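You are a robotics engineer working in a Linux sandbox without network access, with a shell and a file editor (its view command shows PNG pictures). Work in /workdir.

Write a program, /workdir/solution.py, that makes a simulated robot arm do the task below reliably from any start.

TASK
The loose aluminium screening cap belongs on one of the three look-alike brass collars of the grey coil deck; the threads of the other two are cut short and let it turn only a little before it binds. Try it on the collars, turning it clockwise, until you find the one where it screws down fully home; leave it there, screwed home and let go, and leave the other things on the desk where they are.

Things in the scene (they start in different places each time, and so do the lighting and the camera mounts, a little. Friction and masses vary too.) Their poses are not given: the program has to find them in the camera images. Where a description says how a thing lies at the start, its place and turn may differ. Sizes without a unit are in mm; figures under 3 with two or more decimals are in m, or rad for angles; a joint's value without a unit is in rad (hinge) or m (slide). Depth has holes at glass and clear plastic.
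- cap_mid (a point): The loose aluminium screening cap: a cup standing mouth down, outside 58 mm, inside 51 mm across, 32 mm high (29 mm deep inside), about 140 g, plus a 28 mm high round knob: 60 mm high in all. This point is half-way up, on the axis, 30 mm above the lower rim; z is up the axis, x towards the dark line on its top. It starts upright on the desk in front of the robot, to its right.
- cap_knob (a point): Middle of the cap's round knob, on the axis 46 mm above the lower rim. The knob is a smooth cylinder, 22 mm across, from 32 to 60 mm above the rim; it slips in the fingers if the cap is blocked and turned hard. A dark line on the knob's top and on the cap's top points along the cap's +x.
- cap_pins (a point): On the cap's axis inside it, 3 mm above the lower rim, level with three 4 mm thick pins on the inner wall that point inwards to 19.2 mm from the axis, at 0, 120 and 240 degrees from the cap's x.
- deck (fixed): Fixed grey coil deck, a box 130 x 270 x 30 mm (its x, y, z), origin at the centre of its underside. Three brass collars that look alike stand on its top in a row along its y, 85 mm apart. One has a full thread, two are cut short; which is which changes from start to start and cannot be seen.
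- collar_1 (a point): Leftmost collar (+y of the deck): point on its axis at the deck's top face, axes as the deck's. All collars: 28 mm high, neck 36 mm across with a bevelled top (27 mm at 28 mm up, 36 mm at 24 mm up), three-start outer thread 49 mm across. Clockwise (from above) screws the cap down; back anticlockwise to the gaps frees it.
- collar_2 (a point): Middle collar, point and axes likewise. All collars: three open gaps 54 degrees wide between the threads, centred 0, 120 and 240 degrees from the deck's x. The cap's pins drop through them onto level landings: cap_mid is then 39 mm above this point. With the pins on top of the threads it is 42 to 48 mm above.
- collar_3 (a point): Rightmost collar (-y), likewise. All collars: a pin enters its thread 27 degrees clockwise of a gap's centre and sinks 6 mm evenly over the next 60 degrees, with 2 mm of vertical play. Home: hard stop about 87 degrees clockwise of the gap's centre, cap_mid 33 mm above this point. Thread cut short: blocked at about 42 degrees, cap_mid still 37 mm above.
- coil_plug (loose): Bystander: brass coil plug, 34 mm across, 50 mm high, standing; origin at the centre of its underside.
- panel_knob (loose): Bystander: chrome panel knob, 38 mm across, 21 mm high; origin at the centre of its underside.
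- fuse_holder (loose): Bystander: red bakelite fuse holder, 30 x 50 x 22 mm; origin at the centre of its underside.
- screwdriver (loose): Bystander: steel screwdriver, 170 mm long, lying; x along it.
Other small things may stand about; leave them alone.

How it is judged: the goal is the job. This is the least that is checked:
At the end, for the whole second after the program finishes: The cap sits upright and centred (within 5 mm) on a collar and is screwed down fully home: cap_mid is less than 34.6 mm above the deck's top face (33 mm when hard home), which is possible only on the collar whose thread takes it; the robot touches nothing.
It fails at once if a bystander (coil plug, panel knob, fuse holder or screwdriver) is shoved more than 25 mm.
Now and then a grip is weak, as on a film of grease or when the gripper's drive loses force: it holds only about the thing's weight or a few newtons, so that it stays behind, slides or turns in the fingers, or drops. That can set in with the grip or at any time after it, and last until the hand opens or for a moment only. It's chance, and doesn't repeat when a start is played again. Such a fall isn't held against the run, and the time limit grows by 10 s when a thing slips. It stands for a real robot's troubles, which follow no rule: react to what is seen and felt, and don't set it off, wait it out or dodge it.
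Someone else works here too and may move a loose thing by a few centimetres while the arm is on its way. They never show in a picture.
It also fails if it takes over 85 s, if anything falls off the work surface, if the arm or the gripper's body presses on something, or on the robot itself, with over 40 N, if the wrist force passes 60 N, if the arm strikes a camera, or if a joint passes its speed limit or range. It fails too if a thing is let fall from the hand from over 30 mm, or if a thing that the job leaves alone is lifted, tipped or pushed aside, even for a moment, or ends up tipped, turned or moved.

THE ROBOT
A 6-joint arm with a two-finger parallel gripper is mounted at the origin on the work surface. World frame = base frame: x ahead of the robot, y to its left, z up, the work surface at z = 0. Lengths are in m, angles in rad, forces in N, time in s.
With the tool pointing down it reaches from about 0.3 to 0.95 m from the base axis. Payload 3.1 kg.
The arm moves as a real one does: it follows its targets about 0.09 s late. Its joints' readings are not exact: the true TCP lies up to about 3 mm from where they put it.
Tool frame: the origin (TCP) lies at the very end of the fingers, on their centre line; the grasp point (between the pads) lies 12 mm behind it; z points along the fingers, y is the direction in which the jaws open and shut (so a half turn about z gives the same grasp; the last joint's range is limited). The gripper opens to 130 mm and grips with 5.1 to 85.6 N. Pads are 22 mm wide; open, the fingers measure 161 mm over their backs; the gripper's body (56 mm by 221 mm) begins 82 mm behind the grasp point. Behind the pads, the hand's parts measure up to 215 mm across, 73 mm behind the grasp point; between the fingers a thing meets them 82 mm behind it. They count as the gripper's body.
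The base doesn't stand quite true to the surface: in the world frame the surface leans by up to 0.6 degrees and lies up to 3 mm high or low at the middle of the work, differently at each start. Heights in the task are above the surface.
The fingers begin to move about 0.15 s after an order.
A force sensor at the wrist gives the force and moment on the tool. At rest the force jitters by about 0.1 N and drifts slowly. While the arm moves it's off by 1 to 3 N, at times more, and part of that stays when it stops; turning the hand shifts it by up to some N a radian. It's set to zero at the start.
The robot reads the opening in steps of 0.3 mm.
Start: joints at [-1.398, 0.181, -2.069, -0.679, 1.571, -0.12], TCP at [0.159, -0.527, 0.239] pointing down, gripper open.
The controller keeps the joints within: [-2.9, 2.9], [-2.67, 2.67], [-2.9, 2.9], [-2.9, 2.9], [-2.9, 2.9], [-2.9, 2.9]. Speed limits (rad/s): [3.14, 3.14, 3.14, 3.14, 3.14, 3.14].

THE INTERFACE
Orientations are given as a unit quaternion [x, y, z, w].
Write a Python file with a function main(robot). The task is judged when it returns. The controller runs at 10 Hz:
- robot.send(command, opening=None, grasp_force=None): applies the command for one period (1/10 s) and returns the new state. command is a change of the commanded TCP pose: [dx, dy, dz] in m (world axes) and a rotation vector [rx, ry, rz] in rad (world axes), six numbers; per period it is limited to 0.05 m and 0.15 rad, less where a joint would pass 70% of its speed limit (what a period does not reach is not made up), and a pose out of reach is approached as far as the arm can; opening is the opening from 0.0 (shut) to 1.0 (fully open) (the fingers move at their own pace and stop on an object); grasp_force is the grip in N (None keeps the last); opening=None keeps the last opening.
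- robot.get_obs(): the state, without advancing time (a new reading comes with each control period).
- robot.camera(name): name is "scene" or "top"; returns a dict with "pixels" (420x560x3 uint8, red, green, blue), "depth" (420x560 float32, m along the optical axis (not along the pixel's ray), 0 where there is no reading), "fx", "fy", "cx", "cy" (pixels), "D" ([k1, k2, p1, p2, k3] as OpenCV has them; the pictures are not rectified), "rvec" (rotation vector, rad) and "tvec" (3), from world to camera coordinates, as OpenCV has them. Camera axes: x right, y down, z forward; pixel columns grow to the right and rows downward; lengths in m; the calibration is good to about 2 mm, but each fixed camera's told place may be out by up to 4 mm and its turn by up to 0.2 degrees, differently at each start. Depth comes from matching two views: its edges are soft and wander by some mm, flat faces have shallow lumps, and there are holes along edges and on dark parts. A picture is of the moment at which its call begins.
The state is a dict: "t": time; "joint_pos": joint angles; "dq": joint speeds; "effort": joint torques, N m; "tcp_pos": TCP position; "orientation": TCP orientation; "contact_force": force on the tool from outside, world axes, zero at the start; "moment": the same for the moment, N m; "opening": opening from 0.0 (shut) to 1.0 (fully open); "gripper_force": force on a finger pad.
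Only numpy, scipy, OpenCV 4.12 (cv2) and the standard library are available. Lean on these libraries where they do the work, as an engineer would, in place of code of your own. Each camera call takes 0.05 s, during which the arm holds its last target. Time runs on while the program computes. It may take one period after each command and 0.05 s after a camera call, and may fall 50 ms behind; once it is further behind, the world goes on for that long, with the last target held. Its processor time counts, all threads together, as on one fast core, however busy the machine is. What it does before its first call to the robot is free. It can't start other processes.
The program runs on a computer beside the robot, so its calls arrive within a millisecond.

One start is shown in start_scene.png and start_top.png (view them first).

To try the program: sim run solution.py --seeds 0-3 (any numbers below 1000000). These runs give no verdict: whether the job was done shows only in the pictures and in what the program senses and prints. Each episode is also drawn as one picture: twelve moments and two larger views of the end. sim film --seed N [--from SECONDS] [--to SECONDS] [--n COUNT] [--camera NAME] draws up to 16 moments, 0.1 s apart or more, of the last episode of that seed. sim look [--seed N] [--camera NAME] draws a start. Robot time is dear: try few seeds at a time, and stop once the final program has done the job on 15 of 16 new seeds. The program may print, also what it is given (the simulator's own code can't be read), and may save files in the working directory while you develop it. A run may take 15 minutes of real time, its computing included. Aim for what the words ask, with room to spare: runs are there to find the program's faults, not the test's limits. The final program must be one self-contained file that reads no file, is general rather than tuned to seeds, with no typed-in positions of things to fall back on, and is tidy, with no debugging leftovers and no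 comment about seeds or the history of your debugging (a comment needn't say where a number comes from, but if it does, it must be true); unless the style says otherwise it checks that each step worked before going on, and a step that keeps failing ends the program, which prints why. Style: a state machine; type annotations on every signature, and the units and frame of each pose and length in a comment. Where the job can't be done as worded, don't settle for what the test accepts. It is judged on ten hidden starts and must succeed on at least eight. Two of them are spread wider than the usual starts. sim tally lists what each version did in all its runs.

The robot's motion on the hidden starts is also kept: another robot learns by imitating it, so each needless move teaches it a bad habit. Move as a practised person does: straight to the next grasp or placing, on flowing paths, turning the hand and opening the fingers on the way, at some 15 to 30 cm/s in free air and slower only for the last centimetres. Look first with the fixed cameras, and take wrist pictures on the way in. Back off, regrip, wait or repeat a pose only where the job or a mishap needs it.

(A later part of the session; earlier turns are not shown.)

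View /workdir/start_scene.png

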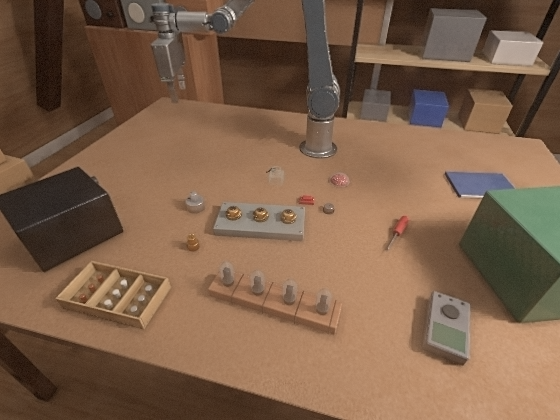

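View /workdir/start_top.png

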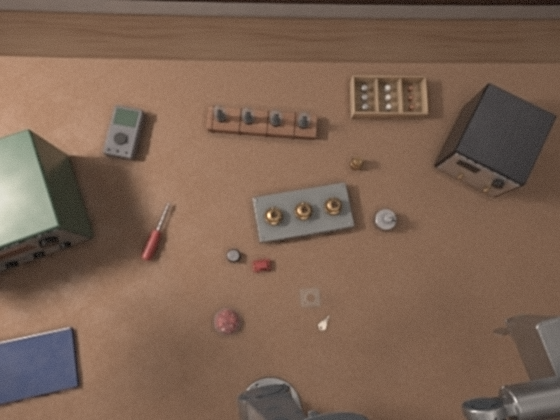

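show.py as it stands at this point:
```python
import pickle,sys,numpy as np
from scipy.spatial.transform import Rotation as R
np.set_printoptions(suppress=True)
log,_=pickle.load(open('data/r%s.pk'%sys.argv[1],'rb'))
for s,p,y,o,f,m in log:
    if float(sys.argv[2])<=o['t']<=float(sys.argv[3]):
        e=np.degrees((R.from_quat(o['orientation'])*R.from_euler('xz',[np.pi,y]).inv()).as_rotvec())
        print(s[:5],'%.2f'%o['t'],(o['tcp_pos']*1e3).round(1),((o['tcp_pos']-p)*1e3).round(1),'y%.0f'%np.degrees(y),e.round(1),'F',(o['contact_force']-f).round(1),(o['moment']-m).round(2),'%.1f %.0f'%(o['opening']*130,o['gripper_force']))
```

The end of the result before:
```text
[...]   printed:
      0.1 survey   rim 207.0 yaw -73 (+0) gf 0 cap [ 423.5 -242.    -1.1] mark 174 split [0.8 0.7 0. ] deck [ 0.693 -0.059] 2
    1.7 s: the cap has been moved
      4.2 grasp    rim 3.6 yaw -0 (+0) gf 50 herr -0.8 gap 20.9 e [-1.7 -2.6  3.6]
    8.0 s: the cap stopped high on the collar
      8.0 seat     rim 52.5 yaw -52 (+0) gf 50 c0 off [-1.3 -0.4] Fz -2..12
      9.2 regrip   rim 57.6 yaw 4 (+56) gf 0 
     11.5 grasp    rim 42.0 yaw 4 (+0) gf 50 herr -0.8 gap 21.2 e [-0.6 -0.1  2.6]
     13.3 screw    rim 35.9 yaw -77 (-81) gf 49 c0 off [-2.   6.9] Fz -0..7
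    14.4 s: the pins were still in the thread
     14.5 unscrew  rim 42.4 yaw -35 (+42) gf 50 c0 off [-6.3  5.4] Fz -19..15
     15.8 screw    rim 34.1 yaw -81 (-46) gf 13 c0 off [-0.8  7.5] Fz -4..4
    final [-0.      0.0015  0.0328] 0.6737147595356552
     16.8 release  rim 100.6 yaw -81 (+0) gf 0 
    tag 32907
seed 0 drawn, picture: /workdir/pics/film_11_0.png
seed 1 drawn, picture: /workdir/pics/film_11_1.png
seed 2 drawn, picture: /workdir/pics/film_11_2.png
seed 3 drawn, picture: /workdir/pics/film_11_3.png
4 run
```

```bash
cd /workdir; python show.py 40744 0 10.3; echo; python show.py 03948 1.4 4.7; echo; python show.py 32907 13 16
```

```text
reach 0.28 [ 157.7 -524.2  234.1] [-2.3 -3.6  1.6] y-73 [ 0.3  0.2 -0. ] F [-0.3 -0.7 -0. ] [-0.05  0.06  0.  ] 130.1 0
reach 0.38 [ 161.6 -520.5  233.6] [-3.8 -6.5  3.6] y-73 [-0.2 -0.1 -0.1] F [-0.8 -0.3 -0.1] [-0.01  0.03 -0.01] 123.4 0
reach 0.47 [ 168.9 -512.7  231.6] [ -6.9 -11.4   6.6] y-72 [-0.4 -0.1 -0.5] F [-0.2 -0.1  1. ] [-0.04  0.03 -0.01] 97.6 0
reach 0.57 [ 180.8 -498.9  227. ] [ -9.7 -15.6   8.8] y-71 [-0.5 -0.2 -1.3] F [0.4 0.3 1.6] [-0.02  0.02 -0.  ] 68.1 0
reach 0.68 [ 195.9 -480.5  220. ] [-11.3 -17.8   9.9] y-67 [-0.4 -0.2 -2.5] F [-0.5  0.1 -0.2] [-0.    0.03  0.  ] 49.1 0
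reach 0.78 [ 212.7 -460.   212. ] [-11.3 -17.9  10.1] y-63 [-0.4 -0.3 -3.5] F [ 0.5  0.8 -1.1] [ 0.01  0.   -0.01] 46.4 0
reach 0.88 [ 229.6 -439.4  203.8] [-11.3 -17.9  10.2] y-57 [-0.4 -0.3 -4.3] F [0.4 0.5 0.2] [ 0.02 -0.    0.01] 46.1 0
reach 0.97 [ 246.3 -418.8  195.5] [-11.3 -17.8  10.5] y-51 [-0.4 -0.4 -5. ] F [ 1.8  0.6 -0.5] [0.01 0.01 0.01] 46.1 0
reach 1.07 [ 263.  -398.6  188.2] [-11.  -17.7  11.7] y-44 [-0.4 -0.5 -5.4] F [0.5 1.9 1. ] [ 0.01 -0.01  0.02] 46.1 0
reach 1.18 [ 279.4 -378.6  179.9] [-10.4 -17.1  12. ] y-37 [-0.4 -0.5 -5.4] F [ 0.4  1.8 -0.9] [ 0.04 -0.    0.04] 46.1 0
reach 1.27 [ 295.2 -359.2  171.4] [-10.3 -17.   12.2] y-30 [-0.4 -0.6 -5.4] F [1.9 3.  1. ] [0.03 0.01 0.04] 46.1 0
reach 1.38 [ 311.  -340.   162.6] [-10.7 -17.6  12.8] y-23 [-0.3 -0.6 -5.3] F [2.  3.2 0.8] [-0.    0.03  0.04] 46.1 0
reach 1.48 [ 327.2 -320.2  153. ] [-10.9 -17.9  13.4] y-17 [-0.2 -0.6 -5. ] F [2.3 4.1 0.6] [0.02 0.01 0.05] 46.1 0
reach 1.57 [ 343.5 -300.3  142.6] [-10.7 -17.8  14.1] y-11 [-0.2 -0.7 -4.4] F [ 1.6  4.6 -0.6] [ 0.03 -0.    0.07] 46.1 0
reach 1.73 [ 359.8 -280.6  131. ] [ -7.9 -14.7  13.6] y-7 [-0.2 -0.7 -2.9] F [-1.4  0.3  1.5] [-0.28  0.2   0.06] 46.1 0
reach 1.82 [ 372.4 -264.7  120.8] [-4.3 -9.8 13.3] y-4 [ 0.1 -0.8 -1.8] F [1.9 6.1 1.1] [0.07 0.04 0.09] 46.1 0
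reach 1.93 [ 380.2 -254.7  111.2] [-0.3 -4.5 12. ] y-3 [ 0.2 -0.8 -0.8] F [2.2 4.9 0.4] [ 0.04 -0.01  0.09] 46.1 0
reach 2.02 [ 383.5 -250.9  102.6] [ 2.8 -0.8 12.7] y-2 [ 0.2 -0.9 -0.5] F [1.7 5.1 0.2] [ 0.06 -0.03  0.09] 46.1 0
reach 2.17 [ 383.9 -252.    91.2] [ 3.2 -1.9 17.3] y-1 [-0.1 -0.8 -0.6] F [2.7 5.3 2. ] [ 0.01 -0.03  0.07] 46.1 0
reach 2.27 [ 383.7 -251.9   75.2] [ 3.  -1.8 20.3] y-0 [-0.1 -0.7 -0.5] F [2.4 5.2 1.3] [ 0.05 -0.    0.09] 46.1 0
reach 2.38 [ 382.8 -251.7   58. ] [ 2.1 -1.7 15.4] y0 [ 0.  -0.6 -0.1] F [ 1.4  5.6 -0.2] [0.05 0.01 0.09] 46.1 0
reach 2.48 [ 382.1 -252.1   46.9] [ 1.5 -2.   9.8] y0 [ 0.1 -0.5  0.1] F [ 1.6  5.1 -0.8] [ 0.06 -0.01  0.09] 46.1 0
grasp 2.58 [ 382.6 -251.7   42.1] [ 2.  -1.6  6.5] y0 [ 0.1 -0.6  0.2] F [ 1.5  5.4 -0.3] [0.04 0.02 0.07] 46.1 0
grasp 2.67 [ 382.4 -252.6   40.5] [ 1.8 -2.6  6.1] y0 [-0.  -0.6  0.1] F [ 0.2 -0.5  0.6] [ 0.   -0.03  0.  ] 46.1 0
grasp 2.77 [ 382.6 -252.4   39.3] [ 2.  -2.4  6. ] y0 [-0.  -0.6  0.1] F [-0.2 -0.3  0.7] [-0.   -0.04  0.02] 46.1 0
grasp 2.88 [ 382.5 -252.5   37.9] [ 1.9 -2.4  5.9] y0 [ 0.  -0.6  0.1] F [-0.1 -0.2  0.5] [-0.02 -0.02  0.01] 46.1 0
grasp 2.98 [ 382.5 -252.4   36.6] [ 1.9 -2.3  5.7] y0 [ 0.  -0.6  0.1] F [-0.5 -0.4  0.4] [-0.02 -0.02  0.02] 46.1 0
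grasp 3.08 [ 382.5 -252.3   35.3] [ 1.8 -2.3  5.6] y0 [ 0.  -0.6  0.1] F [-0.2 -0.5  0.6] [-0.01 -0.02  0.03] 46.1 0
grasp 3.17 [ 382.5 -252.3   34. ] [ 1.8 -2.2  5.6] y0 [ 0.1 -0.6  0.1] F [-0.  -0.4  0.6] [-0.   -0.01  0.02] 46.1 0
grasp 3.27 [ 382.8 -252.6   33.4] [ 2.2 -2.5  6.2] y0 [-0.  -0.7  0.1] F [-3.6  2.6 12.6] [0.65 0.82 0.02] 45.9 6
grasp 3.38 [ 382.6 -252.4   33.9] [ 1.9 -2.3  0.4] y0 [ 0.  -0.7  0.1] F [ 0.7 -1.5  0.1] [-0.11 -0.1   0.02] 45.9 0
grasp 3.48 [ 381.9 -251.3   36.5] [ 1.3 -1.2  3.1] y0 [ 0.1 -0.6  0.2] F [ 0.2 -0.4  1. ] [-0.01 -0.02  0.01] 39.4 0
grasp 3.58 [ 382.3 -250.5   37. ] [ 1.6 -0.5  3.6] y0 [ 0.3 -0.7  0.1] F [0.5 0.3 0.4] [-0.01 -0.01  0.01] 20.9 50
grasp 3.67 [ 382.1 -250.9   37.1] [ 1.5 -0.8  3.6] y0 [ 0.3 -0.6  0.1] F [-0.  -0.4 -1. ] [ 0.   -0.01  0.01] 20.9 50
carry 3.77 [ 381.5 -251.8   38.3] [ 0.9 -1.7  1.3] y0 [ 0.1 -0.5  0.1] F [ 0.  -0.1 -1.6] [0.   0.01 0.03] 20.9 50
carry 3.88 [ 381.6 -251.8   43.7] [ 0.9 -1.7 -3.7] y0 [ 0.2 -0.5  0.1] F [-0.3  0.2 -2.3] [ 0.02 -0.02  0.02] 20.9 50
carry 3.98 [ 381.6 -251.9   55.5] [ 1.  -1.8 -9.1] y0 [ 0.2 -0.4  0.2] F [-0.9 -0.1 -2.9] [0.   0.01 0.01] 20.9 50
carry 4.08 [ 381.9 -252.1   73.1] [  1.3  -2.1 -11. ] y-0 [ 0.1 -0.5  0.3] F [-0.1 -0.1 -1.6] [-0.01 -0.01  0.03] 20.9 50
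carry 4.17 [ 382.6 -252.4   91. ] [ 1.9 -2.4 -5.8] y-1 [-0.  -0.6  0.3] F [ 0.3 -0.8  0.2] [-0.03 -0.03  0.01] 20.9 50
carry 4.28 [ 382.7 -251.7  103.1] [ 0.3 -5.3 -1.7] y-1 [-0.  -0.7  0.2] F [ 0.4 -0.7 -0.3] [-0.04 -0.03  0.01] 20.9 50
carry 4.38 [ 385.1 -246.3  110.6] [ -2.9 -11.    0. ] y-1 [-0.  -0.6  0.2] F [-0.1 -1.6  0.1] [-0.11  0.03 -0.  ] 20.9 50
carry 4.47 [ 391.5 -233.8  115.6] [ -5.6 -16.8   2.4] y-2 [-0.  -0.6  0.4] F [-0.2 -1.5 -0.1] [-0.1   0.01  0.03] 20.9 50
carry 4.58 [ 401.4 -214.5  117.8] [ -7.6 -21.6   4.5] y-3 [-0.  -0.6  0.8] F [ 0.6 -1.5  0.2] [-0.08  0.02  0.01] 20.9 50
carry 4.67 [ 413.2 -190.6  118. ] [ -8.3 -22.7   4.7] y-5 [ 0.  -0.6  1. ] F [ 0.2 -1.9 -1.8] [-0.02  0.02  0.02] 20.9 50
carry 4.78 [ 425.5 -165.6  118.8] [ -8.3 -22.7   5.5] y-6 [-0.  -0.7  1.1] F [ 0.3 -1.3 -0.4] [-0.03 -0.02  0.02] 20.9 50
carry 4.88 [ 438.1 -140.7  119.1] [ -8.1 -22.8   5.9] y-8 [-0.1 -0.7  1.1] F [ 0.6 -1.  -0.5] [-0.02 -0.01 -0.  ] 20.9 50
carry 4.97 [ 450.5 -115.8  119.1] [ -8.1 -22.8   6. ] y-10 [-0.1 -0.8  1. ] F [-0.2 -1.7 -0.2] [-0.02 -0.01  0.01] 20.9 50
carry 5.08 [462.9 -90.8 119.1] [ -8.1 -22.8   6. ] y-11 [-0.1 -0.8  0.9] F [-0.4 -1.  -1. ] [-0.03 -0.01 -0.  ] 20.9 50
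carry 5.17 [475.3 -65.9 119.1] [ -8.  -22.9   6. ] y-13 [-0.1 -0.8  0.9] F [-0.  -2.1 -0.8] [-0.01 -0.01  0.02] 20.9 50
carry 5.28 [487.7 -41.  119. ] [ -8.  -22.9   6. ] y-14 [-0.1 -0.8  0.7] F [ 0.7 -2.  -1.3] [-0.02  0.    0.01] 20.9 50
carry 5.38 [500.1 -16.  119. ] [ -8.  -22.9   6. ] y-15 [-0.1 -0.7  0.6] F [-0.1 -1.9 -2.1] [-0.01 -0.02  0.01] 20.9 50
carry 5.47 [512.6   8.9 118.9] [ -8. -23.   6.] y-16 [-0.1 -0.7  0.4] F [ 0.1 -1.7 -1. ] [-0.01 -0.01 -0.01] 20.9 50
carry 5.58 [524.6  33.7 118.7] [ -7.  -20.4   6.6] y-17 [-0.1 -0.8  0.2] F [ 1.3 -1.5 -0.8] [-0.   -0.03 -0.01] 20.9 50
carry 5.67 [534.7  56.4 117.4] [ -4.6 -13.3   8.8] y-17 [ 0.2 -0.8  0.1] F [ 0.8 -1.2 -0.5] [-0.02 -0.04  0.  ] 20.9 50
carry 5.78 [541.1  70.3 112.9] [-2.2 -7.4 10.5] y-17 [ 0.1 -0.7  0. ] F [ 0.6 -0.6 -0.4] [ 0.05 -0.06 -0.02] 20.9 50
carry 5.88 [543.8  76.4 106.1] [-0.3 -2.8  9.2] y-17 [ 0.  -0.5  0. ] F [ 0.3 -1.2 -1. ] [ 0.05 -0.04 -0.  ] 20.9 50
seat 5.97 [545.1  77.5 101.2] [ 1.1 -1.8  6.8] y-17 [-0.  -0.5  0. ] F [-0.4 -1.5 -1.5] [-0.01 -0.    0.  ] 20.9 50
seat 6.08 [546.6  77.3  99.1] [ 2.6 -1.9  7.2] y-17 [-0.1 -0.7  0. ] F [ 0.7 -0.3  1. ] [ 0.   -0.03 -0.01] 20.9 50
seat 6.17 [547.3  77.3  96.9] [ 3.3 -2.   7.6] y-17 [-0.1 -0.8  0. ] F [ 0.5 -0.1  0.9] [-0.01 -0.02 -0.01] 20.9 50
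seat 6.28 [546.8  77.2  94. ] [ 2.8 -2.   7.2] y-17 [-0.1 -0.7  0. ] F [ 0.4 -0.1  0.9] [-0.01 -0.01 -0.01] 20.9 50
seat 6.38 [546.4  77.2  91.2] [ 2.4 -2.1  6.9] y-17 [-0.1 -0.7  0. ] F [0.1 0.1 0.6] [ 0.    0.01 -0.01] 20.9 50
seat 6.47 [546.2  77.2  88.6] [ 2.2 -2.1  6.7] y-17 [-0.1 -0.7  0. ] F [ 0.7 -0.   1. ] [ 0.04  0.05 -0.01] 20.9 50
seat 6.58 [545.8  77.3  85.8] [ 1.7 -2.   6.4] y-17 [-0.1 -0.6  0.1] F [-0.9  1.4  1.1] [0.3  0.29 0.01] 20.9 50
seat 6.67 [545.7  77.3  83.3] [ 1.8 -2.   6.4] y-17 [-0.1 -0.6  0.1] F [-0.5  1.5  1.1] [ 0.43  0.25 -0.  ] 20.9 50
seat 6.78 [545.7  77.4  80.8] [ 1.9 -2.2  6.5] y-17 [-0.1 -0.6  0.1] F [-0.5  2.   1.2] [0.53 0.25 0.  ] 20.9 50
seat 6.88 [545.7  77.4  78.3] [ 1.9 -2.4  6.5] y-17 [-0.1 -0.6  0.1] F [-0.3  1.3  1.1] [ 0.32  0.27 -0.  ] 20.9 50
seat 6.97 [545.6  77.5  75.8] [ 1.9 -2.4  6.5] y-17 [-0.1 -0.6  0.1] F [-0.7  1.   1.2] [0.24 0.27 0.01] 20.9 50
seat 7.08 [545.9  77.6  74.4] [ 2.3 -2.4  6.2] y-17 [-0.1 -0.7  0.1] F [-6.3  1.  12.1] [ 0.24  1.54 -0.02] 20.9 50
seat 7.17 [546.   77.7  74.3] [ 3.3 -2.4  5.8] y-17 [-0.1 -0.8  0.1] F [-6.2  0.3 13.7] [ 0.07  1.55 -0.02] 20.9 50
seat 7.28 [545.7  77.7  74.3] [ 3.9 -2.3  5.4] y-17 [-0.1 -0.9  0.1] F [-3.2  0.3 12.8] [ 0.15  0.89 -0.02] 20.9 50
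seat 7.38 [545.5  77.8  74.3] [ 4.1 -2.3  5.1] y-17 [-0.1 -0.9  0.1] F [-0.5  1.  10.8] [ 0.25  0.22 -0.  ] 20.9 50
seat 7.47 [545.2  77.8  74.4] [ 3.9 -2.3  4.9] y-17 [-0.1 -0.9  0.1] F [1.2 1.1 8.4] [ 0.3  -0.15  0.  ] 20.9 50
seat 7.58 [545.1  77.8  74.4] [ 3.9 -2.4  4.9] y-17 [-0.1 -0.9  0.1] F [1.4 0.7 7.2] [ 0.22 -0.17  0.  ] 20.9 50
seat 7.67 [545.1  77.9  74.4] [ 3.8 -2.4  4.9] y-17 [-0.1 -0.9  0.1] F [1.2 0.5 7.1] [ 0.16 -0.16 -0.01] 20.9 50
screw 7.78 [545.   77.8  74.4] [ 3.7 -2.5  4.8] y-22 [-0.2 -0.9  3.7] F [ 0.3 -0.1  8. ] [0.06 0.07 0.05] 20.9 50
screw 7.88 [545.   77.8  74.4] [ 3.7 -2.5  4.8] y-27 [-0.2 -0.9  4.3] F [ 0.1 -0.   7.6] [0.05 0.14 0.05] 20.9 50
screw 7.97 [545.   77.8  74.4] [ 3.7 -2.5  4.8] y-32 [-0.3 -0.9  4.4] F [ 0.5 -0.4  7. ] [0.04 0.11 0.04] 20.9 50
screw 8.07 [544.8  77.7  74.4] [ 3.5 -2.6  4.8] y-37 [-0.4 -0.8  4.4] F [-0.1 -0.7  7.5] [-0.02  0.04  0.02] 20.9 50
screw 8.18 [544.7  77.4  74.4] [ 3.4 -2.9  4.7] y-42 [-0.5 -0.8  4.4] F [ 0.4 -1.5  8. ] [-0.03  0.02  0.03] 20.9 50
screw 8.28 [544.4  77.4  74.3] [ 3.1 -2.9  4.6] y-47 [-0.5 -0.8  4.4] F [ 0.4 -1.9  7.6] [-0.04 -0.1  -0.  ] 20.9 50
screw 8.38 [544.   77.5  74.1] [ 2.7 -2.9  4.3] y-52 [-0.5 -0.7  4.4] F [ 0.7 -2.3  6.9] [-0.01 -0.14 -0.05] 20.9 50
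screw 8.47 [543.4  77.9  73.6] [ 2.1 -2.4  3.8] y-57 [-0.5 -0.5  4.4] F [ 1.7 -1.3  2.5] [ 0.32 -0.38 -0.03] 20.9 50
screw 8.57 [543.3  78.2  73.5] [ 1.8 -2.3  4. ] y-62 [-0.5 -0.5  4.4] F [ 5.  -1.4 -0.9] [ 0.36 -1.29  0.26] 20.9 50
screw 8.68 [543.6  78.3  73.6] [ 1.4 -2.3  4.9] y-67 [-0.5 -0.5  4.6] F [ 2.5 -2.5 -0.2] [ 0.19 -0.82  1.1 ] 20.9 50
screw 8.78 [543.9  78.4  73.5] [ 1.2 -2.2  5.5] y-63 [-0.6 -0.5 -1.4] F [-3.1 -3.3  7.8] [0.05 0.55 0.94] 20.9 50
unscr 8.88 [543.9  78.4  73.2] [ 1.5 -2.2  4.3] y-56 [-0.5 -0.5 -4.7] F [-1.1 -1.7  4. ] [ 0.34  0.22 -0.08] 20.9 50
unscr 8.97 [544.1  78.4  73.5] [ 1.8 -2.3  4. ] y-49 [-0.5 -0.5 -5.5] F [-4.2 -1.7 13.3] [ 0.2   0.94 -0.25] 20.9 50
unscr 9.07 [544.3  78.5  74.2] [ 2.5 -2.3  3.5] y-42 [-0.5 -0.6 -5.5] F [-2.1 -2.   9.7] [ 0.08  0.49 -0.17] 20.9 50
unscr 9.18 [544.3  78.8  74.5] [ 2.7 -2.   3.7] y-35 [-0.4 -0.6 -5.5] F [ 0.2 -1.4  3. ] [ 0.05  0.14 -0.06] 20.9 50
unscr 9.28 [544.1  79.   74.5] [ 2.5 -1.8  3.9] y-28 [-0.4 -0.6 -5.5] F [-0.1 -0.6  4.6] [ 0.05  0.14 -0.05] 20.9 50
unscr 9.38 [544.   79.1  74.5] [ 2.4 -1.7  4.1] y-21 [-0.3 -0.6 -5.4] F [-0.1 -1.4  4.8] [ 0.03  0.1  -0.05] 20.9 50
unscr 9.47 [543.9  79.   74.7] [ 2.3 -1.7  2.3] y-21 [-0.3 -0.6 -0.8] F [ 0.4 -0.7  0.1] [-0.02  0.03  0.  ] 20.9 50
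unscr 9.57 [543.5  79.1  76.2] [ 1.9 -1.7  1.8] y-21 [-0.2 -0.6  0. ] F [ 0.7 -0.1  0.9] [-0.01 -0.    0.  ] 20.9 50
unscr 9.68 [542.8  78.5  78.2] [ 1.2 -2.3  1.8] y-21 [-0.3 -0.5  0.1] F [ 1.  -0.4  0.6] [-0.01 -0.03 -0.01] 20.9 50
unscr 9.78 [542.3  78.5  80.4] [ 0.7 -2.3  2. ] y-21 [-0.3 -0.5  0.1] F [ 1.7 -0.4  0.5] [ 0.01 -0.37 -0.02] 20.9 50
carry 9.88 [542.3  78.8  83.6] [ 0.8 -2.  -0.2] y-21 [-0.1 -0.5  0.1] F [1.6 0.6 0.2] [ 0.18 -0.26 -0.01] 20.9 50
carry 9.97 [542.2  78.5  90.6] [ 0.7 -2.3 -5.2] y-21 [-0.1 -0.4  0.1] F [ 0.2 -0.3 -0.6] [-0.01  0.03 -0.02] 20.9 50
carry 10.07 [542.6  78.2 102.5] [ 1.4 -4.6 -5.4] y-21 [-0.1 -0.5  0. ] F [ 1.3 -0.6  0.7] [-0.03 -0.01 -0.01] 20.9 50
carry 10.18 [543.   78.4 113.1] [  3.  -10.1   0.5] y-21 [-0.4 -0.7 -0.1] F [ 1.1 -2.4  2.3] [-0.24 -0.04 -0.02] 20.9 50
carry 10.28 [541.6  86.2 117.1] [  3.7 -13.1   4.1] y-21 [-0.3 -0.7 -0.1] F [ 1.1 -1.8  1.6] [-0.06 -0.03 -0.02] 20.9 50

reach 1.48 [ 385.4 -376.7  182.5] [-17.4  -9.4   5.6] y-35 [ 0.  -0.2 -4.3] F [ 0.5  1.  -1.8] [ 0.02  0.01 -0.01] 46.1 0
reach 1.57 [ 407.3 -362.2  176.5] [-17.6  -9.3   5.6] y-30 [ 0.  -0.2 -4.3] F [-0.2  1.6  0.2] [-0.01  0.   -0.02] 46.1 0
reach 1.68 [ 429.3 -347.7  170.4] [-17.7  -9.2   5.8] y-24 [ 0.  -0.2 -4.3] F [ 0.3  1.1 -0.2] [-0.02 -0.   -0.01] 46.1 0
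reach 1.77 [ 451.3 -333.3  164.2] [-17.8  -9.2   5.9] y-19 [ 0.1 -0.2 -4.1] F [ 0.   0.8 -0.1] [-0.    0.01 -0.02] 46.1 0
reach 1.88 [ 473.2 -318.9  157.7] [-17.9  -9.1   6.2] y-14 [ 0.1 -0.2 -3.8] F [-0.1  0.8  0.7] [-0.02  0.    0.  ] 46.1 0
reach 1.98 [ 495.1 -304.6  151.1] [-18.   -9.1   6.4] y-9 [ 0.1 -0.2 -3.5] F [-0.9  2.  -0.8] [-0.02 -0.   -0.  ] 46.1 0
reach 2.08 [ 517.  -290.2  144.1] [-18.   -9.    6.8] y-5 [ 0.1 -0.2 -3.2] F [ 0.3  1.5 -0.7] [-0.03 -0.01 -0.  ] 46.1 0
reach 2.17 [ 538.7 -276.   136.7] [-18.   -9.    7.2] y-1 [ 0.1 -0.2 -2.8] F [-0.1  2.5 -0. ] [-0.03  0.01 -0.02] 46.1 0
reach 2.38 [ 562.1 -266.7  130.7] [-19.4  -9.3   1.7] y-0 [-0.3 -0.1 -0.7] F [-4.8 -3.5  0.1] [-0.47  0.34 -0.02] 46.1 0
reach 2.52 [ 586.3 -256.7  129.6] [-15.3  -7.2   4.7] y1 [-0.2 -0.3 -1.1] F [-1.3  1.7  0.4] [ 0.01  0.06 -0.01] 46.1 0
reach 2.62 [ 602.8 -251.1  125. ] [-11.7  -6.6   7.5] y3 [-0.3 -0.3 -1.3] F [0.1 1.1 0.9] [-0.03 -0.04 -0.02] 46.1 0
reach 2.73 [ 614.3 -243.7  115.9] [-6.3 -1.6  8.4] y4 [ 0.  -0.2 -1. ] F [ 0.6  2.1 -0.5] [-0.04 -0.02 -0.01] 46.1 0
reach 2.83 [ 619.5 -241.9  104.6] [-2.2 -0.2 10.8] y5 [ 0.  -0.2 -1. ] F [-1.3  2.1 -0.4] [ 0.02 -0.   -0.01] 46.1 0
reach 2.98 [ 623.1 -243.4   90.4] [ 1.4 -1.8 16.4] y7 [-0.2 -0.5 -1.2] F [0.5 1.1 3.2] [-0.04 -0.06 -0.01] 46.1 0
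reach 3.08 [ 622.4 -243.1   71.9] [ 0.7 -1.4 15.9] y8 [-0.1 -0.3 -0.9] F [-0.7  1.8 -0.5] [-0.01  0.01 -0.  ] 46.1 0
reach 3.17 [ 621.7 -242.7   54.8] [ 0.  -1.1 10.5] y8 [-0.1 -0.2 -0.4] F [-0.6  1.6 -0.9] [-0.02  0.03 -0.01] 46.1 0
reach 3.27 [ 621.4 -242.6   44.4] [-0.3 -1.   5.2] y8 [-0.  -0.2 -0.1] F [-0.7  1.9 -1.4] [-0.    0.02 -0.  ] 46.1 0
grasp 3.38 [ 621.3 -242.6   40. ] [-0.4 -1.   2.2] y8 [-0.1 -0.2 -0.1] F [-0.5  1.8 -0.1] [-0.    0.   -0.01] 46.1 0
grasp 3.48 [ 621.4 -242.7   38.6] [-0.3 -1.1  2.1] y8 [-0.1 -0.2 -0.1] F [0.1 0.  0.3] [-0.01 -0.    0.  ] 46.1 0
grasp 3.58 [ 621.2 -242.6   37.3] [-0.4 -1.   2. ] y8 [-0.1 -0.2 -0.1] F [0.3 0.1 0.5] [-0.02  0.01  0.  ] 46.1 0
grasp 3.67 [ 621.  -242.6   36. ] [-0.6 -0.9  1.9] y8 [-0.1 -0.2 -0.1] F [-0.1 -0.3  0.4] [-0.02 -0.01 -0.01] 46.1 0
grasp 3.77 [ 620.9 -242.5   34.6] [-0.8 -0.9  1.7] y8 [-0.1 -0.2 -0.1] F [-0.2  0.2  0.4] [-0.01  0.    0.02] 46.1 0
grasp 3.88 [ 620.8 -242.5   33.3] [-0.9 -0.8  1.6] y8 [-0.1 -0.2 -0.1] F [-0.   0.2  0.5] [-0.01 -0.    0.  ] 46.1 0
grasp 3.98 [ 620.8 -242.5   32. ] [-0.9 -0.8  1.5] y8 [-0.1 -0.2 -0.1] F [0.  0.1 0.4] [-0.01 -0.01  0.01] 46.1 0
grasp 4.08 [ 621.  -242.5   31.2] [-0.7 -0.8  1.9] y8 [-0.1 -0.2 -0.1] F [-1.3  0.8  4.6] [0.31 0.36 0.04] 46.1 2
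grasp 4.17 [ 621.2 -242.6   31.1] [-0.4 -1.  -0.1] y8 [-0.1 -0.3 -0.1] F [-1.7  1.3  6.6] [0.47 0.38 0.05] 46.1 3
grasp 4.28 [ 621.3 -242.4   31.1] [-0.3 -0.8 -0. ] y8 [-0.1 -0.3 -0. ] F [0.7 2.8 5.1] [ 0.6  -0.03  0.01] 39.4 3
grasp 4.38 [ 620.4 -244.6   31.2] [-1.3 -3.  -0. ] y8 [-0.3 -0.2 -0.2] F [-2.4  0.5  6.7] [0.3  0.56 0.08] 21.2 50
grasp 4.47 [ 620.4 -244.7   31.2] [-1.3 -3.1  0. ] y8 [-0.3 -0.2 -0.2] F [-0.3 -0.   6. ] [0.04 0.11 0.  ] 21.2 50
carry 4.58 [ 620.  -244.4   31.4] [-1.7 -2.7 -3.3] y8 [-0.3 -0.1 -0.4] F [ 0.7  0.3 -0.1] [-0.05 -0.06  0.01] 21.2 50
carry 4.67 [ 618.6 -243.    34.9] [-3.1 -1.4 -9.9] y9 [-0.1  0.2 -0.4] F [ 0.1 -0.1 -2. ] [-0.   -0.01 -0.  ] 20.9 50

screw 13.02 [ 693.1 -138.4   68.6] [-0.1 -2.8  6.4] y-71 [-0.5 -0.1  4. ] F [5.3 2.7 1.7] [ 0.56 -0.82  0.06] 21.2 49
screw 13.12 [ 693.3 -138.1   68.2] [-0.3 -2.8  6.6] y-76 [-0.5 -0.1  4. ] F [5.7 1.9 2.1] [ 0.46 -1.07  0.05] 21.2 49
screw 13.22 [ 693.9 -137.4   67.8] [-0.3 -2.3  6.5] y-81 [-0.5 -0.1  4.1] F [4.4 4.  3.1] [ 1.03 -0.77  0.58] 21.2 49
screw 13.32 [ 694.4 -137.    67.6] [-0.2 -2.5  6.6] y-77 [-0.5 -0.2 -1.8] F [0.6 3.7 6.7] [0.92 0.16 0.55] 21.2 49
unscr 13.42 [ 694.4 -137.4   67.5] [-0.2 -3.4  5.7] y-70 [-0.6 -0.1 -5.4] F [-1.1  2.3  8.2] [ 0.48  0.62 -0.12] 21.2 49
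unscr 13.52 [ 694.6 -137.7   67.8] [ 0.3 -4.   5.2] y-63 [-0.7 -0.2 -5.9] F [-3.   2.6 14.9] [ 0.47  1.35 -0.29] 21.2 49
unscr 13.62 [ 694.1 -138.4   68.6] [ 0.6 -4.9  4.6] y-56 [-0.9 -0.2 -6. ] F [-5.5  2.5 11.5] [ 0.5   1.73 -0.3 ] 21.2 49
unscr 13.72 [ 693.5 -138.4   69.3] [ 1.  -5.1  5.1] y-49 [-0.9 -0.2 -6. ] F [-3.2  2.1 10.3] [ 0.28  1.02 -0.23] 21.2 49
unscr 13.82 [ 692.9 -138.7   69.9] [ 1.  -5.5  5.5] y-42 [-1.  -0.3 -5.9] F [-2.5  0.7 11.5] [ 0.02  0.99 -0.24] 21.2 49
unscr 13.92 [ 692.6 -139.1   70.6] [ 1.2 -5.8  5.9] y-35 [-1.  -0.4 -6. ] F [-2.7  1.3 12.1] [-0.05  0.93 -0.24] 21.2 49
unscr 14.02 [ 692.  -139.4   71.2] [ 1.2 -6.2  4.5] y-35 [-0.9 -0.4 -1.5] F [0.2 1.2 6.7] [ 0.07  0.16 -0.1 ] 21.2 49
unscr 14.12 [ 691.4 -138.4   71.6] [ 0.5 -5.2  2.9] y-35 [-0.7 -0.4 -0.6] F [ 3.1  0.4 -1.3] [-0.16 -0.6  -0.02] 21.2 49
unscr 14.22 [ 690.9 -138.3   72.9] [-0.3 -5.1  2.2] y-35 [-0.6 -0.4 -0.4] F [ 6.2 -0.8 -2.7] [-0.37 -1.32 -0.  ] 21.2 49
unscr 14.32 [ 690.1 -138.5   73.7] [-1.8 -5.1  1. ] y-35 [-0.6 -0.2  0. ] F [ 14.2  -3.9 -11.8] [-0.9  -3.07  0.07] 21.2 50
unscr 14.42 [ 690.  -138.5   73.9] [-2.9 -4.6 -0.8] y-35 [-0.6 -0.  -0. ] F [ 18.3  -5.6 -18.9] [-1.12 -3.9   0.11] 21.2 50
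unscr 14.52 [ 690.1 -138.5   74. ] [-2.8 -4.7  3.4] y-35 [-0.5  0.  -0. ] F [ 16.8  -5.3 -18.6] [-1.04 -3.57  0.11] 21.2 50
screw 14.62 [ 690.9 -138.    73.8] [-3.  -3.5  4.5] y-40 [-0.4 -0.1  3.3] F [ 7.4 -0.6 -4.4] [-0.24 -1.49  0.09] 21.2 49
screw 14.72 [ 691.6 -137.9   73.1] [-3.2 -3.4  4.8] y-45 [-0.5 -0.1  3.9] F [ 2.4  0.1 -1.2] [-0.12 -0.49  0.  ] 21.2 49
screw 14.82 [ 692.1 -137.8   72.2] [-3.  -3.2  4.6] y-50 [-0.4 -0.   4. ] F [ 1.6  0.4 -1.4] [ 0.05 -0.18  0.01] 21.2 49
screw 14.92 [ 692.2 -137.5   71.3] [-2.8 -3.   4.5] y-55 [-0.5  0.   4. ] F [ 1.4 -0.3 -2. ] [-0.03 -0.13 -0.01] 21.2 49
screw 15.02 [ 692.5 -137.2   70.6] [-2.6 -2.6  4.7] y-60 [-0.5  0.1  4.1] F [ 2.3 -0.5 -1.7] [-0.09 -0.38  0.01] 21.2 49
screw 15.12 [ 692.8 -136.9   70. ] [-2.4 -2.4  5. ] y-65 [-0.5  0.1  4.1] F [ 4.1 -0.  -1. ] [-0.07 -0.55  0.02] 21.2 49
screw 15.22 [ 693.2 -136.8   69.3] [-2.3 -2.2  5. ] y-70 [-0.5  0.1  4.1] F [ 3.1 -0.1 -1.1] [-0.09 -0.5   0.  ] 21.2 49
screw 15.32 [ 693.5 -136.6   68.6] [-2.2 -2.1  5.1] y-75 [-0.5  0.2  4.1] F [ 3.2  0.8 -1.5] [ 0.12 -0.52  0.02] 21.2 49
screw 15.42 [ 694.  -136.5   68. ] [-1.9 -2.   5.3] y-80 [-0.5  0.2  4.1] F [ 5.5  0.5 -1.6] [-0.01 -0.91  0.12] 21.2 50
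screw 15.52 [ 694.8 -136.1   67.8] [-1.7 -1.5  5.9] y-85 [-0.4  0.1  4.3] F [2.1 3.5 2.6] [ 0.75 -0.05  0.69] 21.2 50
screw 15.62 [ 695.3 -136.2   67.4] [-1.2 -2.1  5.8] y-81 [-0.5  0.1 -2.1] F [3.8 0.2 1.7] [ 0.02 -0.48 -0.01] 21.5 18
screw 15.72 [ 695.2 -136.4   66.5] [-1.5 -2.2  5.5] y-81 [-0.5  0.2 -0.5] F [ 3.3 -0.1  1.3] [ 0.04 -0.33  0.01] 21.7 12
screw 15.82 [ 695.6 -136.4   65.7] [-1.2 -2.3  5.4] y-81 [-0.5  0.2 -0.1] F [1.3 0.7 3.7] [0.15 0.01 0.  ] 21.7 13
relea 15.92 [ 696.1 -136.7   65.6] [-0.7 -2.6  5.2] y-81 [-0.6  0.2 -0.1] F [-0.2  0.7  6.2] [ 0.18  0.41 -0.03] 21.7 12
```

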